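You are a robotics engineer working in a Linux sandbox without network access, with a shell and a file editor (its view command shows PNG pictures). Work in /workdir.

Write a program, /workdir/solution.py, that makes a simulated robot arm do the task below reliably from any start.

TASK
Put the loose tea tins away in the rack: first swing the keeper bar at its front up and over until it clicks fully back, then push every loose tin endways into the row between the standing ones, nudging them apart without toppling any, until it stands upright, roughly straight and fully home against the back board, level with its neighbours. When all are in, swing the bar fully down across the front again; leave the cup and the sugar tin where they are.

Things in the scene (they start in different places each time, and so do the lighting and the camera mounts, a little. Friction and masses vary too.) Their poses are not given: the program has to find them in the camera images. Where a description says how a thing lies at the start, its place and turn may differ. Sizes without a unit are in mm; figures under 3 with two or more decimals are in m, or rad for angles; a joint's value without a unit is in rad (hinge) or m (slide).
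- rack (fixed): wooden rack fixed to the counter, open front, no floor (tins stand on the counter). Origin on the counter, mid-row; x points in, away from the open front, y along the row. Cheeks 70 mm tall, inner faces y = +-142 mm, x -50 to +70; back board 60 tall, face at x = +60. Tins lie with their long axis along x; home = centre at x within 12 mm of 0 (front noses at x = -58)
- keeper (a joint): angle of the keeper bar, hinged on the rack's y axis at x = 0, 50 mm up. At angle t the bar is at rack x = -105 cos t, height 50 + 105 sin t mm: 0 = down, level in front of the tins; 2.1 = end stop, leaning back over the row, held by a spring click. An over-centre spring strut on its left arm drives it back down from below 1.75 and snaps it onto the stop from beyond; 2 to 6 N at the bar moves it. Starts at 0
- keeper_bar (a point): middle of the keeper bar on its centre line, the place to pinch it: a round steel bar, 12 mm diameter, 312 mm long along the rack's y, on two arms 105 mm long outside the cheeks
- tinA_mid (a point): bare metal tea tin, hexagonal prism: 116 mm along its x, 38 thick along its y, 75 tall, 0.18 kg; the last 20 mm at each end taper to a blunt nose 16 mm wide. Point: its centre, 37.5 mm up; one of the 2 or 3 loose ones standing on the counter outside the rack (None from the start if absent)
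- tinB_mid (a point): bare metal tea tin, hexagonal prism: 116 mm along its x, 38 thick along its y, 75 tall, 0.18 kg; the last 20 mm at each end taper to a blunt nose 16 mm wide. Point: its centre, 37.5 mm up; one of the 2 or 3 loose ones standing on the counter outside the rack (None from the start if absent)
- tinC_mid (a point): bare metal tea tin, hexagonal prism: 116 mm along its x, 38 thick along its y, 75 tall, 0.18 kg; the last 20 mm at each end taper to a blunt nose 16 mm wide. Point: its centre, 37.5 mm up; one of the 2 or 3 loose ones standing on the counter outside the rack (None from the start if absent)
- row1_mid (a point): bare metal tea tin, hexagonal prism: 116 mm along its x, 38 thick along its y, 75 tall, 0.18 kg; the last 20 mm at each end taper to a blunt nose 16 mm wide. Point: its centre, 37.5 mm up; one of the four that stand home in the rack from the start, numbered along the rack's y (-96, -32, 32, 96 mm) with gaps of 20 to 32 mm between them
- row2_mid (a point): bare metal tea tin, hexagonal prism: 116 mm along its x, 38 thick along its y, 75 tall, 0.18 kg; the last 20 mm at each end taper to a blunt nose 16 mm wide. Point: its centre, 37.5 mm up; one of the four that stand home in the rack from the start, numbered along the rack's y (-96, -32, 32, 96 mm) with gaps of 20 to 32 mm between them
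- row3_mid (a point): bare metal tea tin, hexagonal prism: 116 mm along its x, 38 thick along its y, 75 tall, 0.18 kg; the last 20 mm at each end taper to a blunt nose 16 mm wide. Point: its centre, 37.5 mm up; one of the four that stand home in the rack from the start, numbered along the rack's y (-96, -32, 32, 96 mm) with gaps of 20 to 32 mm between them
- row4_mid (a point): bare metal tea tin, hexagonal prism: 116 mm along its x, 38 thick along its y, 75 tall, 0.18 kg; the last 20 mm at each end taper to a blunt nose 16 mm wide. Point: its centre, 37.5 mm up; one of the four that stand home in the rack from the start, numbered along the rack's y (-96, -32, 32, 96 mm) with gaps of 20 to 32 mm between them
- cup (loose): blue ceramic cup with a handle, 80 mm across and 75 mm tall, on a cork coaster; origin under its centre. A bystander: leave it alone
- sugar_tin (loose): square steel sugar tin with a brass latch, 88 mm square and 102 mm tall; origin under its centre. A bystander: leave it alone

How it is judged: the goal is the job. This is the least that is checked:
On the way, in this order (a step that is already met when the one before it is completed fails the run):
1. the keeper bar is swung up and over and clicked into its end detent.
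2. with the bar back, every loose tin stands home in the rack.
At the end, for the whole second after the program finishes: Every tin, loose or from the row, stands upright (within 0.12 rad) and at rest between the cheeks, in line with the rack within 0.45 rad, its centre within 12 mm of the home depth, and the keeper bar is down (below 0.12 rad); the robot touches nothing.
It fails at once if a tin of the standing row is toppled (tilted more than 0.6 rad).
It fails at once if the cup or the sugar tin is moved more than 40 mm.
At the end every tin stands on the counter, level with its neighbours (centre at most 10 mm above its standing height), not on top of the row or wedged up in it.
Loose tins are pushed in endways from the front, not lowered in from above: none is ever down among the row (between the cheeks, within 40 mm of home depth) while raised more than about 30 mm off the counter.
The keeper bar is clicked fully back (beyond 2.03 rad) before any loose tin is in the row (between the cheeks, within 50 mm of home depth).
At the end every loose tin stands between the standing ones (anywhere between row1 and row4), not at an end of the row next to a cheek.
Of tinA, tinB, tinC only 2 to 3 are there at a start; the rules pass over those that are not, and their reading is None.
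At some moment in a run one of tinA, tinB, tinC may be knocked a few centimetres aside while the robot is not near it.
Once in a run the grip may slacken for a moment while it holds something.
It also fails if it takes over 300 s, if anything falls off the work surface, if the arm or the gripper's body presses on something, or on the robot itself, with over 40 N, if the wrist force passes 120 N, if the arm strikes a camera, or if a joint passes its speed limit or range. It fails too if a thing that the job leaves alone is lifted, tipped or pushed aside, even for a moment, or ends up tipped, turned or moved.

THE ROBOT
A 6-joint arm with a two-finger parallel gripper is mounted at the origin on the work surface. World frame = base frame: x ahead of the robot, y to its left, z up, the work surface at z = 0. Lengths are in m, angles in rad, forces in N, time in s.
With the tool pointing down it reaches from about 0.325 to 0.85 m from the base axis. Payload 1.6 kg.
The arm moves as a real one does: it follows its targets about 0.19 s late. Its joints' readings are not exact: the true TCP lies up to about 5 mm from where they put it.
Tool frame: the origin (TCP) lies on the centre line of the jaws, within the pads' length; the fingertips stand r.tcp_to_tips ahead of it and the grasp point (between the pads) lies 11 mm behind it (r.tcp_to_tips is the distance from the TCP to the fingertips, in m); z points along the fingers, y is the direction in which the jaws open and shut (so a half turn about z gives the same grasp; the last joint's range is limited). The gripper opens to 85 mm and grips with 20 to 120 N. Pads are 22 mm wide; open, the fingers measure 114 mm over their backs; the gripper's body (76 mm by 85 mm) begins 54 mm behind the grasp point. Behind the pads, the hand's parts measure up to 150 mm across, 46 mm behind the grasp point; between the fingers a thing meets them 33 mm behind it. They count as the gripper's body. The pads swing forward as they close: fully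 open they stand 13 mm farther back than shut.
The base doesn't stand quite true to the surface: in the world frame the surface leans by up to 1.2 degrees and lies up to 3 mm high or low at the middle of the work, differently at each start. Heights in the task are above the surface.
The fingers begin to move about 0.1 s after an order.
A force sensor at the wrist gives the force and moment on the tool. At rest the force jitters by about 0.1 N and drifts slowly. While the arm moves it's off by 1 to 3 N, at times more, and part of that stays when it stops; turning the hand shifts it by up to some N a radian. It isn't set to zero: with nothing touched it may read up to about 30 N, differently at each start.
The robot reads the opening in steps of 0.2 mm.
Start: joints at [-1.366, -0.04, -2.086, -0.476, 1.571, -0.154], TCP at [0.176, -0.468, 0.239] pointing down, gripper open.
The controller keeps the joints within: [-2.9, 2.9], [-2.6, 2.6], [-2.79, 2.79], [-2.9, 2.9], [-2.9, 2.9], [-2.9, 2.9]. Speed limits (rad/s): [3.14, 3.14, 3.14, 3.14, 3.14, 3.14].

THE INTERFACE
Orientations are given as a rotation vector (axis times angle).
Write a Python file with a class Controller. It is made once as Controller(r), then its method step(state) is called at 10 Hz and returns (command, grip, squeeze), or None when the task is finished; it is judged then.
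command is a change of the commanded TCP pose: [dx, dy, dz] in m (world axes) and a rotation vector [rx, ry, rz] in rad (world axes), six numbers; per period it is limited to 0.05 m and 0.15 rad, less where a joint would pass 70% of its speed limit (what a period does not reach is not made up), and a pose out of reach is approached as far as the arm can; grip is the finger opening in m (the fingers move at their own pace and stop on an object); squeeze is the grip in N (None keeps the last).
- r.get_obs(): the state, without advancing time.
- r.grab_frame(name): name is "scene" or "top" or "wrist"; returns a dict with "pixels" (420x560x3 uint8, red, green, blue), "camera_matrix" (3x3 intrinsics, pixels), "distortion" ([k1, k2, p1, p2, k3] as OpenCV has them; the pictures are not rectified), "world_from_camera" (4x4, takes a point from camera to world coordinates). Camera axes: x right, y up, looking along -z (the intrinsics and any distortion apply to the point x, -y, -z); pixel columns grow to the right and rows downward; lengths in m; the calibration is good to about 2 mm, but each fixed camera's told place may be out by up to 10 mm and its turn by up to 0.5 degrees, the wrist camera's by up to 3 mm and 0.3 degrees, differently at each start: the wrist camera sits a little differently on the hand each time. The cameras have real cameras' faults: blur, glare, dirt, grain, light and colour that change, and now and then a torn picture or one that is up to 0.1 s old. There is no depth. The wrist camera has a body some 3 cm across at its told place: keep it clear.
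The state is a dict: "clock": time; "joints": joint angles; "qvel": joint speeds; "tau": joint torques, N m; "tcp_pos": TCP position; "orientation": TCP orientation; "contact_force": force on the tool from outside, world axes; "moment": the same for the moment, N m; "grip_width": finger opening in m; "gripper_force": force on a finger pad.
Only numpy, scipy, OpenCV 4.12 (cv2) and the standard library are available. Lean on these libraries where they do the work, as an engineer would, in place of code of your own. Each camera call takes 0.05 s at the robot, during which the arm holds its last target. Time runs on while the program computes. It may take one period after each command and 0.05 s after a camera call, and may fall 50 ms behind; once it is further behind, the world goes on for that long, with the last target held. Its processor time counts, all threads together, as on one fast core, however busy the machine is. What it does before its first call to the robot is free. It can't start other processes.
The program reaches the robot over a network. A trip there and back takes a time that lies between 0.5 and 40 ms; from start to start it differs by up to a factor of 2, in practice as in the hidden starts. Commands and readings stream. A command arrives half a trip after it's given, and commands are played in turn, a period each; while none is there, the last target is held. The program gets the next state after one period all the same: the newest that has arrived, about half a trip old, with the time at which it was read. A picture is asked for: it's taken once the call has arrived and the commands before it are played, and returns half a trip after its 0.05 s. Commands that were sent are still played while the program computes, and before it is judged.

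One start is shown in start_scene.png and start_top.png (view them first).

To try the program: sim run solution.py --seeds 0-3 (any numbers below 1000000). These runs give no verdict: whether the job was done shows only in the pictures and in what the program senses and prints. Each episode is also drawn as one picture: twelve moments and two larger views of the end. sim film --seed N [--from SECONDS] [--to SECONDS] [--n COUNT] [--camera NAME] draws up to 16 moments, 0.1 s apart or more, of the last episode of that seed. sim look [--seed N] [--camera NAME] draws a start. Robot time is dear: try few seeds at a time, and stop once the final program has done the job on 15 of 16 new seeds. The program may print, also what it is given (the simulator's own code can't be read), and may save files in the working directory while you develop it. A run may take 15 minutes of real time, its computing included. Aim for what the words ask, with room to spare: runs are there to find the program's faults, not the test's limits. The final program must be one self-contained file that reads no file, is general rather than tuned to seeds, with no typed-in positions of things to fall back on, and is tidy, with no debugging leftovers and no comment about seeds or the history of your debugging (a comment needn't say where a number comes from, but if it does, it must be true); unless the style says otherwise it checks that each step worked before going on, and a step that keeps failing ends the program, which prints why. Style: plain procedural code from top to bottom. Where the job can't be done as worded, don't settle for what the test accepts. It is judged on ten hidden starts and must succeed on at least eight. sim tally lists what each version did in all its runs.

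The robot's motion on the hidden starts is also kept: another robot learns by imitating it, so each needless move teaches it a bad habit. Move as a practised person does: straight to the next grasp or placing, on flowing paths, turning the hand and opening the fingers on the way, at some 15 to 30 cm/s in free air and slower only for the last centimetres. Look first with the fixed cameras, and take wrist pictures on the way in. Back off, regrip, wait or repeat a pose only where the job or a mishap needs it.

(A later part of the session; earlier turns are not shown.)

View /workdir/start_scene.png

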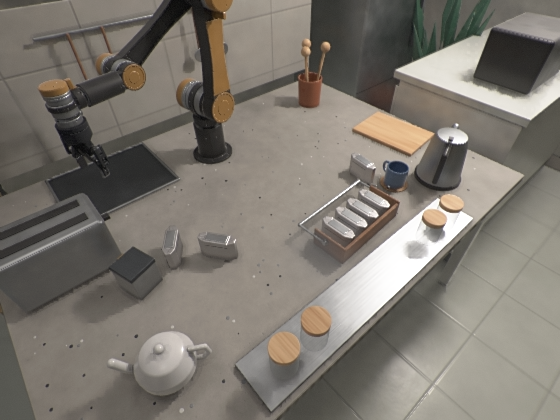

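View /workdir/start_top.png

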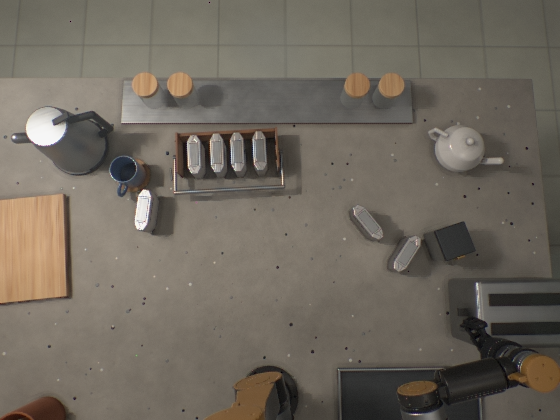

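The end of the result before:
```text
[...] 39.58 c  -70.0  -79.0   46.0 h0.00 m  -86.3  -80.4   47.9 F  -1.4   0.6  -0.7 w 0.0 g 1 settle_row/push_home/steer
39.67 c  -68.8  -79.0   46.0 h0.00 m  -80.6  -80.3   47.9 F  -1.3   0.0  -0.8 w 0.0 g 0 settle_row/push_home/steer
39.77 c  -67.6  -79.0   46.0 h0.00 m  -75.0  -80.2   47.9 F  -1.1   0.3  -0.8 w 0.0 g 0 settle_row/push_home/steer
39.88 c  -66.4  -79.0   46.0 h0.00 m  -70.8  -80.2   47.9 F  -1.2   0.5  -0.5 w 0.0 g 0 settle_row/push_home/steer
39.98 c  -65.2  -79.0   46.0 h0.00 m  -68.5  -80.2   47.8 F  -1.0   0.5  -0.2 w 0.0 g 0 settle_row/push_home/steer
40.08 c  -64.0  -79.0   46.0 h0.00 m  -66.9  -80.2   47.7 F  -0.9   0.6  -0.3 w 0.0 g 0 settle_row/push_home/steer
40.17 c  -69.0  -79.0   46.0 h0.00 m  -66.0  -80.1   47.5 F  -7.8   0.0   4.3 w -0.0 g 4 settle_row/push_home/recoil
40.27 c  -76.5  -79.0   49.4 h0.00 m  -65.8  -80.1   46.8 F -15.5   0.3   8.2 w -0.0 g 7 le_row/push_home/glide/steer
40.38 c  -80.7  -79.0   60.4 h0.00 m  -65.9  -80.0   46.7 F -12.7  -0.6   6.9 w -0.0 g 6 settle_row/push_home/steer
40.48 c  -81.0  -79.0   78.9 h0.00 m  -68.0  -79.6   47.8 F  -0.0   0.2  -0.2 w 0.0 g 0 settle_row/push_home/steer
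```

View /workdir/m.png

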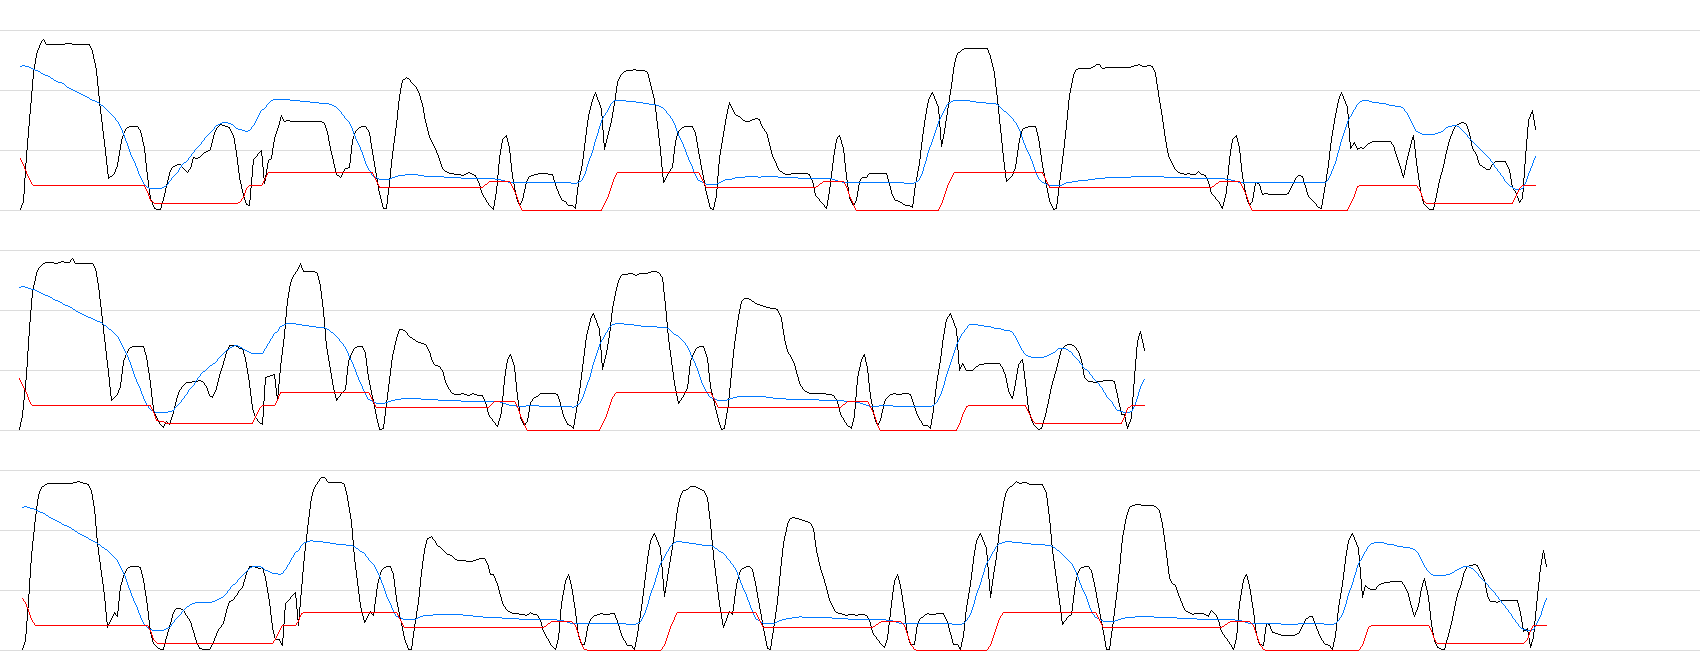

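```bash
cd /workdir; sim film --seed 7 --from 40 --to 47.5 --n 16 --camera wrist
```

View /workdir/pics/part_7_0.png

```text
picture: /workdir/pics/part_1_7.png
```

```text
The path /workdir/pics/part_7_0.png does not exist. Please provide a valid path.
```

View /workdir/pics/part_1_7.png

```bash
cd /workdir; python3 -c "
import cv2,numpy as np
o=[cv2.imread(f'pics/film_33_{s}.png')[675:] for s in (1,9,12)]
cv2.imwrite('m.png',np.vstack(o))"
```

View /workdir/m.png

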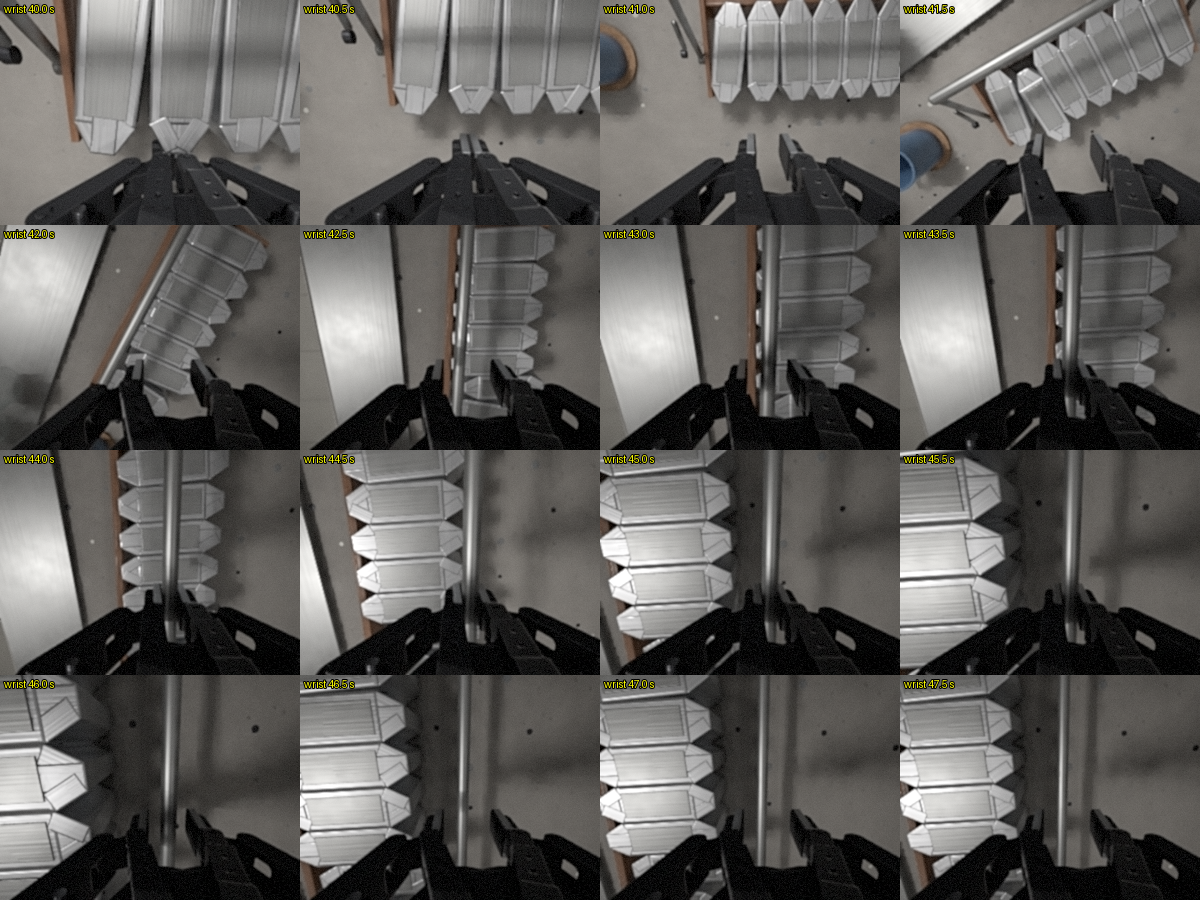

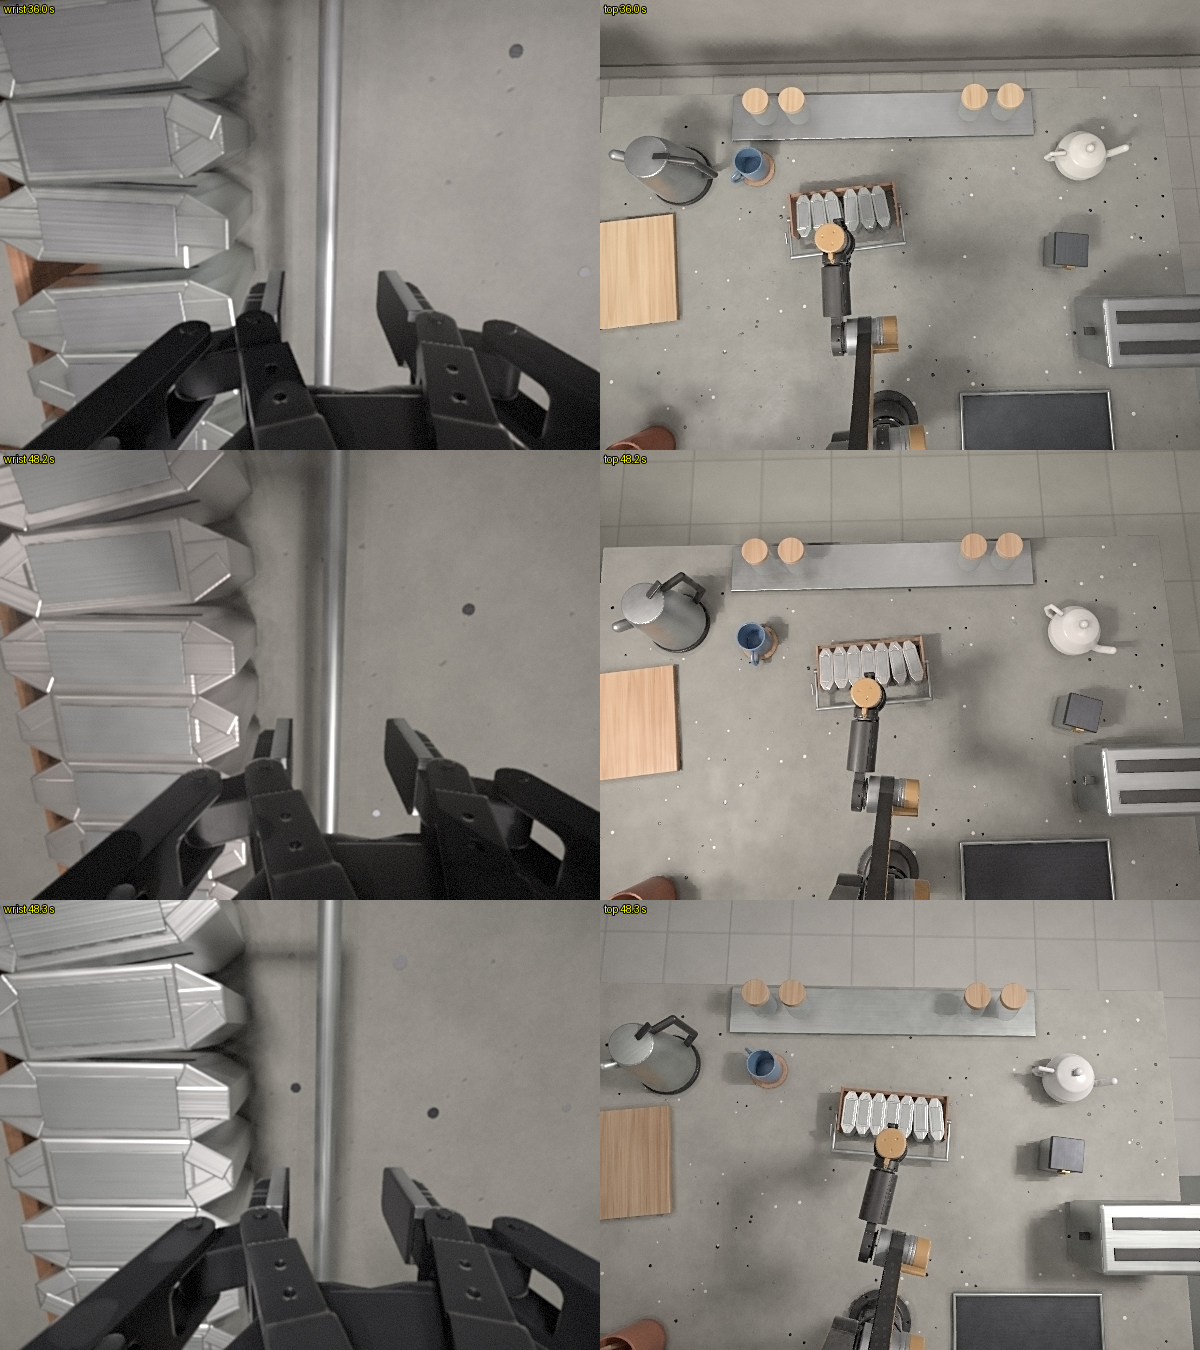

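```bash
cd /workdir/dev; python3 - <<'E'
s=open('main.py').read()
def between(a,b,new):
    global s
    i=s.index(a);j=s.index(b,i);s=s[:i]+new+s[j:]
def rep(a,b):
    global s
    assert a in s,a
    s=s.replace(a,b)
rep('"""How well the weaker end of a lid at this pose shows its tapering sides, up to 1."""','"""How well each end of a lid at this pose shows its tapering sides, up to 1."""')
rep('''    ends = [votes[side * LID_POINTS[:, 0] > 0.030].mean() for side in (-1, 1)]
    return min(ends)''','''    votes *= sample(frame["clear"], project(frame, points)[None])[0]
    return [votes[side * LID_POINTS[:, 0] > 0.030].mean() for side in (-1, 1)]''')
rep("quality = likeness(frame, pose)","quality = min(likeness(frame, pose))")
rep("if likeness(frame, seen[j] - shift) > 0.6","if min(likeness(frame, seen[j] - shift)) > 0.6")
between('def update_row','# ------','''def update_row(world, frame, rack):
    """Measure those tins of the row that show an end in a frame, in which the rack has the given pose."""
    for i, tin in enumerate(world.row):
        window = np.r_[to_world(rack, [-0.028, tin[1], 0]), rack[3]]
        lid = find_lids(frame, window, (0.034, 0.015), np.arange(-6, 7) * 0.06, 0.002)[0]
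        reaches = (2, 1.5) if frame["camera"] == "top" else (4, 2, 2)
        pose = fit_tin(frame, lid, 0, reaches)[0]
        x, y, _ = to_local(rack, pose)
        world.dbg.append((frame["camera"], i, round(x * 1e3), round(y * 1e3), round(pose[3] - rack[3], 2), round(float(lid[4]), 2), np.round(likeness(frame, pose), 2).tolist()))  #DBG
        if max(likeness(frame, pose)) > 0.5 and lid[4] > 0.3:
            world.row[i] = np.array([x, y, 0, pose[3] - rack[3]])


''')
rep('''    frame = dict(frames[0])''','''    frame = dict(frames[0], camera=camera)''')
rep("gaps=[0, 1, 2])","gaps=[0, 1, 2],\n                           dbg=[],  #DBG\n                           )")
open('main.py','w').write(s)
E
cat > t4.py <<'E'
import pickle,sys,time,main
from main import *
main.print=lambda *a:None
for s in sys.argv[1:]:
    f=open(f'/workdir/data/r{s}.pkl','rb')
    while True:
        try: (st,q,g,nm),fr,w=pickle.load(f)
        except EOFError: break
        for t,n,F in fr:
            if n=='scene' or len(w.row)<5 or (n=='wrist' and abs(to_local(w.rack,q)[0]+.08)>.02) : continue
            arm=SimpleNamespace(robot=SimpleNamespace(grab_frame=lambda n:F),state=st);w.dbg=[]
            P=picture(arm,n);t0=time.process_time();update_row(w,P,w.rack_from_top if n=='top' else w.rack)
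            print(s,'%.0f'%t,n[0],'%.2f'%(time.process_time()-t0),' '.join('[%d %d s%d %d/%d]'%(d[2],d[3],d[5]*100,d[6][0]*100,d[6][1]*100) for d in w.dbg))
E
python3 t4.py 7 12 1 9 5 0
```

```text
7 18 w 0.05 [1 -96 s64 89/25] [1 -44 s54 91/18] [1 -4 s39 91/5] [1 37 s56 92/17] [1 98 s67 87/25]
7 21 t 0.05 [0 -95 s76 88/88] [1 -44 s72 87/86] [1 -2 s54 87/67] [0 39 s71 87/82] [0 97 s75 87/88]
7 25 t 0.05 [2 -113 s53 62/89] [1 -42 s41 34/85] [1 -2 s41 67/66] [0 39 s69 87/82] [0 97 s75 87/88]
7 28 w 0.06 [3 -117 s62 87/20] [2 -74 s53 93/10] [2 -32 s37 86/10] [2 8 s36 80/5] [1 46 s62 92/25] [-17 97 s33 7/11]
7 32 t 0.06 [2 -117 s73 87/87] [1 -74 s65 87/63] [0 -32 s51 77/62] [1 6 s39 68/66] [0 45 s62 77/80] [0 97 s76 87/88]
7 37 t 0.06 [1 -117 s73 87/87] [1 -75 s56 83/69] [0 -35 s42 70/67] [1 2 s40 63/69] [1 42 s52 62/86] [3 108 s40 30/85]
7 41 w 0.07 [-58 -131 s12 0/0] [-2 -56 s21 50/0] [0 -45 s34 68/10] [0 -9 s25 73/9] [0 31 s32 79/12] [0 73 s48 93/10] [0 116 s61 88/14]
12 19 w 0.05 [1 -98 s72 93/21] [3 -47 s62 88/15] [3 -4 s39 88/7] [3 36 s62 85/17] [3 99 s75 80/27]
12 22 t 0.05 [0 -98 s77 86/88] [0 -48 s62 86/68] [1 -5 s44 76/64] [1 35 s67 82/76] [0 98 s75 82/86]
12 26 t 0.05 [0 -98 s76 86/88] [0 -48 s60 87/69] [0 -5 s44 75/62] [2 32 s54 61/75] [0 109 s53 43/85]
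12 29 w 0.06 [-42 -83 s16 2/5] [2 -48 s50 79/7] [2 -7 s42 80/9] [3 33 s46 73/10] [3 70 s50 80/12] [3 113 s66 82/23]
12 33 t 0.06 [0 -98 s78 85/88] [1 -49 s60 87/70] [1 -6 s46 70/63] [2 32 s45 68/62] [1 69 s52 75/60] [1 113 s74 86/75]
12 37 t 0.05 [2 -114 s47 37/86] [0 -41 s46 62/75] [1 -4 s36 62/63] [1 34 s46 64/66] [1 71 s48 75/61] [1 114 s74 87/75]
12 41 w 0.07 [3 -117 s56 91/12] [4 -75 s49 80/10] [4 -32 s42 75/0] [4 7 s47 70/2] [5 45 s55 69/10] [5 81 s37 46/9] [-31 95 s19 0/0]
1 18 w 0.05 [-13 -80 s5 11/0] [-2 -40 s48 82/0] [-1 24 s49 74/11] [-1 67 s50 70/17] [-1 109 s68 88/28]
1 22 t 0.05 [-1 -95 s81 83/87] [0 -34 s81 85/86] [1 27 s73 83/79] [1 68 s52 83/64] [2 110 s76 82/74]
1 25 t 0.05 [-1 -103 s63 61/82] [0 -28 s51 31/87] [1 27 s65 82/77] [1 68 s50 83/64] [2 110 s76 82/74]
1 29 w 0.06 [1 -104 s56 62/15] [0 -62 s57 81/17] [0 -20 s64 87/27] [0 29 s60 92/15] [0 71 s49 87/3] [-46 113 s13 0/0]
9 20 w 0.05 [2 -97 s71 76/28] [3 -45 s65 75/21] [3 -5 s44 72/7] [2 34 s40 68/17] [1 95 s74 89/33]
9 23 t 0.05 [0 -94 s79 82/86] [0 -45 s75 82/72] [1 -2 s54 76/64] [1 36 s56 73/70] [0 96 s78 87/85]
9 26 t 0.05 [0 -95 s73 81/83] [0 -45 s66 76/73] [1 -2 s38 54/62] [1 34 s44 44/68] [2 110 s35 3/88]
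9 30 w 0.06 [-22 -82 s10 1/0] [2 -47 s48 73/7] [2 -6 s45 67/5] [2 32 s28 54/10] [2 69 s38 47/7] [1 114 s67 87/18]
9 33 t 0.05 [0 -95 s80 81/85] [0 -45 s75 80/72] [1 -3 s54 76/66] [2 34 s41 55/63] [2 71 s49 72/57] [2 116 s77 83/76]
9 37 t 0.06 [2 -112 s56 52/87] [2 -41 s46 37/76] [1 -3 s41 62/66] [2 34 s42 56/64] [2 72 s48 70/60] [2 116 s76 82/77]
9 41 w 0.07 [4 -118 s68 73/28] [4 -75 s56 67/14] [4 -34 s44 82/9] [3 5 s37 69/10] [3 46 s43 64/1] [3 83 s36 44/5] [-16 103 s23 0/25]
5 18 w 0.05 [7 -104 s48 79/14] [7 -69 s30 66/7] [5 -24 s54 86/21] [4 35 s66 92/21] [3 98 s44 72/10]
5 18 t 0.05 [2 -104 s50 28/83] [1 -76 s28 41/49] [0 -25 s48 40/75] [0 33 s75 86/87] [0 94 s75 86/87]
5 20 w 0.05 [-62 -88 s6 0/0] [-46 -55 s6 0/0] [-32 -28 s7 0/0] [0 26 s25 9/0] [2 91 s33 34/0]
5 20 w 0.05 [-58 -106 s4 0/0] [-44 -79 s4 0/0] [-62 -8 s5 0/0] [-4 20 s12 0/0] [3 89 s21 12/0]
5 20 w 0.05 [-56 -90 s0 0/0] [-28 -55 s0 0/0] [2 -16 s0 0/0] [-62 39 s5 0/0] [0 89 s28 15/0]
5 21 t 0.05 [2 -105 s74 79/83] [2 -65 s46 77/60] [1 -25 s70 82/75] [0 33 s78 85/86] [0 94 s68 81/87]
5 21 w 0.05 [4 -92 s0 0/0] [-28 -57 s0 0/0] [-34 -40 s0 0/0] [-56 37 s0 0/0] [-60 113 s6 0/0]
5 28 w 0.06 [-26 -119 s10 0/0] [5 -67 s44 37/1] [5 -27 s28 60/7] [4 29 s48 75/18] [4 67 s38 70/9] [2 112 s62 87/10]
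5 28 t 0.05 [1 -105 s70 75/81] [1 -66 s43 66/58] [2 -25 s65 75/76] [3 35 s45 36/69] [6 54 s39 51/44] [0 105 s36 37/63]
0 19 w 0.05 [-55 -96 s30 0/9] [-2 -36 s67 77/40] [-1 22 s60 74/34] [-1 63 s64 82/25] [-1 109 s71 81/40]
0 19 t 0.05 [0 -95 s74 73/87] [0 -30 s66 75/87] [0 27 s57 70/76] [2 68 s36 28/58] [1 115 s39 27/81]
0 30 w 0.06 [2 -112 s66 69/30] [0 -70 s61 81/27] [0 -29 s67 85/27] [-1 25 s67 87/28] [-1 66 s63 88/23] [-10 115 s28 0/15]
0 30 t 0.05 [0 -110 s61 40/80] [3 -75 s30 10/56] [4 -38 s32 28/58] [0 27 s66 74/77] [0 68 s59 83/58] [1 114 s76 75/81]
0 42 w 0.07 [0 -127 s48 76/14] [0 -90 s45 68/20] [0 -50 s40 56/27] [0 -7 s65 81/20] [-1 34 s52 77/23] [-1 75 s41 81/25] [-2 114 s72 83/37]
0 42 t 0.07 [0 -123 s66 77/75] [0 -84 s39 51/68] [1 -47 s39 28/62] [1 -3 s41 34/62] [2 45 s33 34/62] [2 63 s28 34/38] [1 117 s62 56/81]
```

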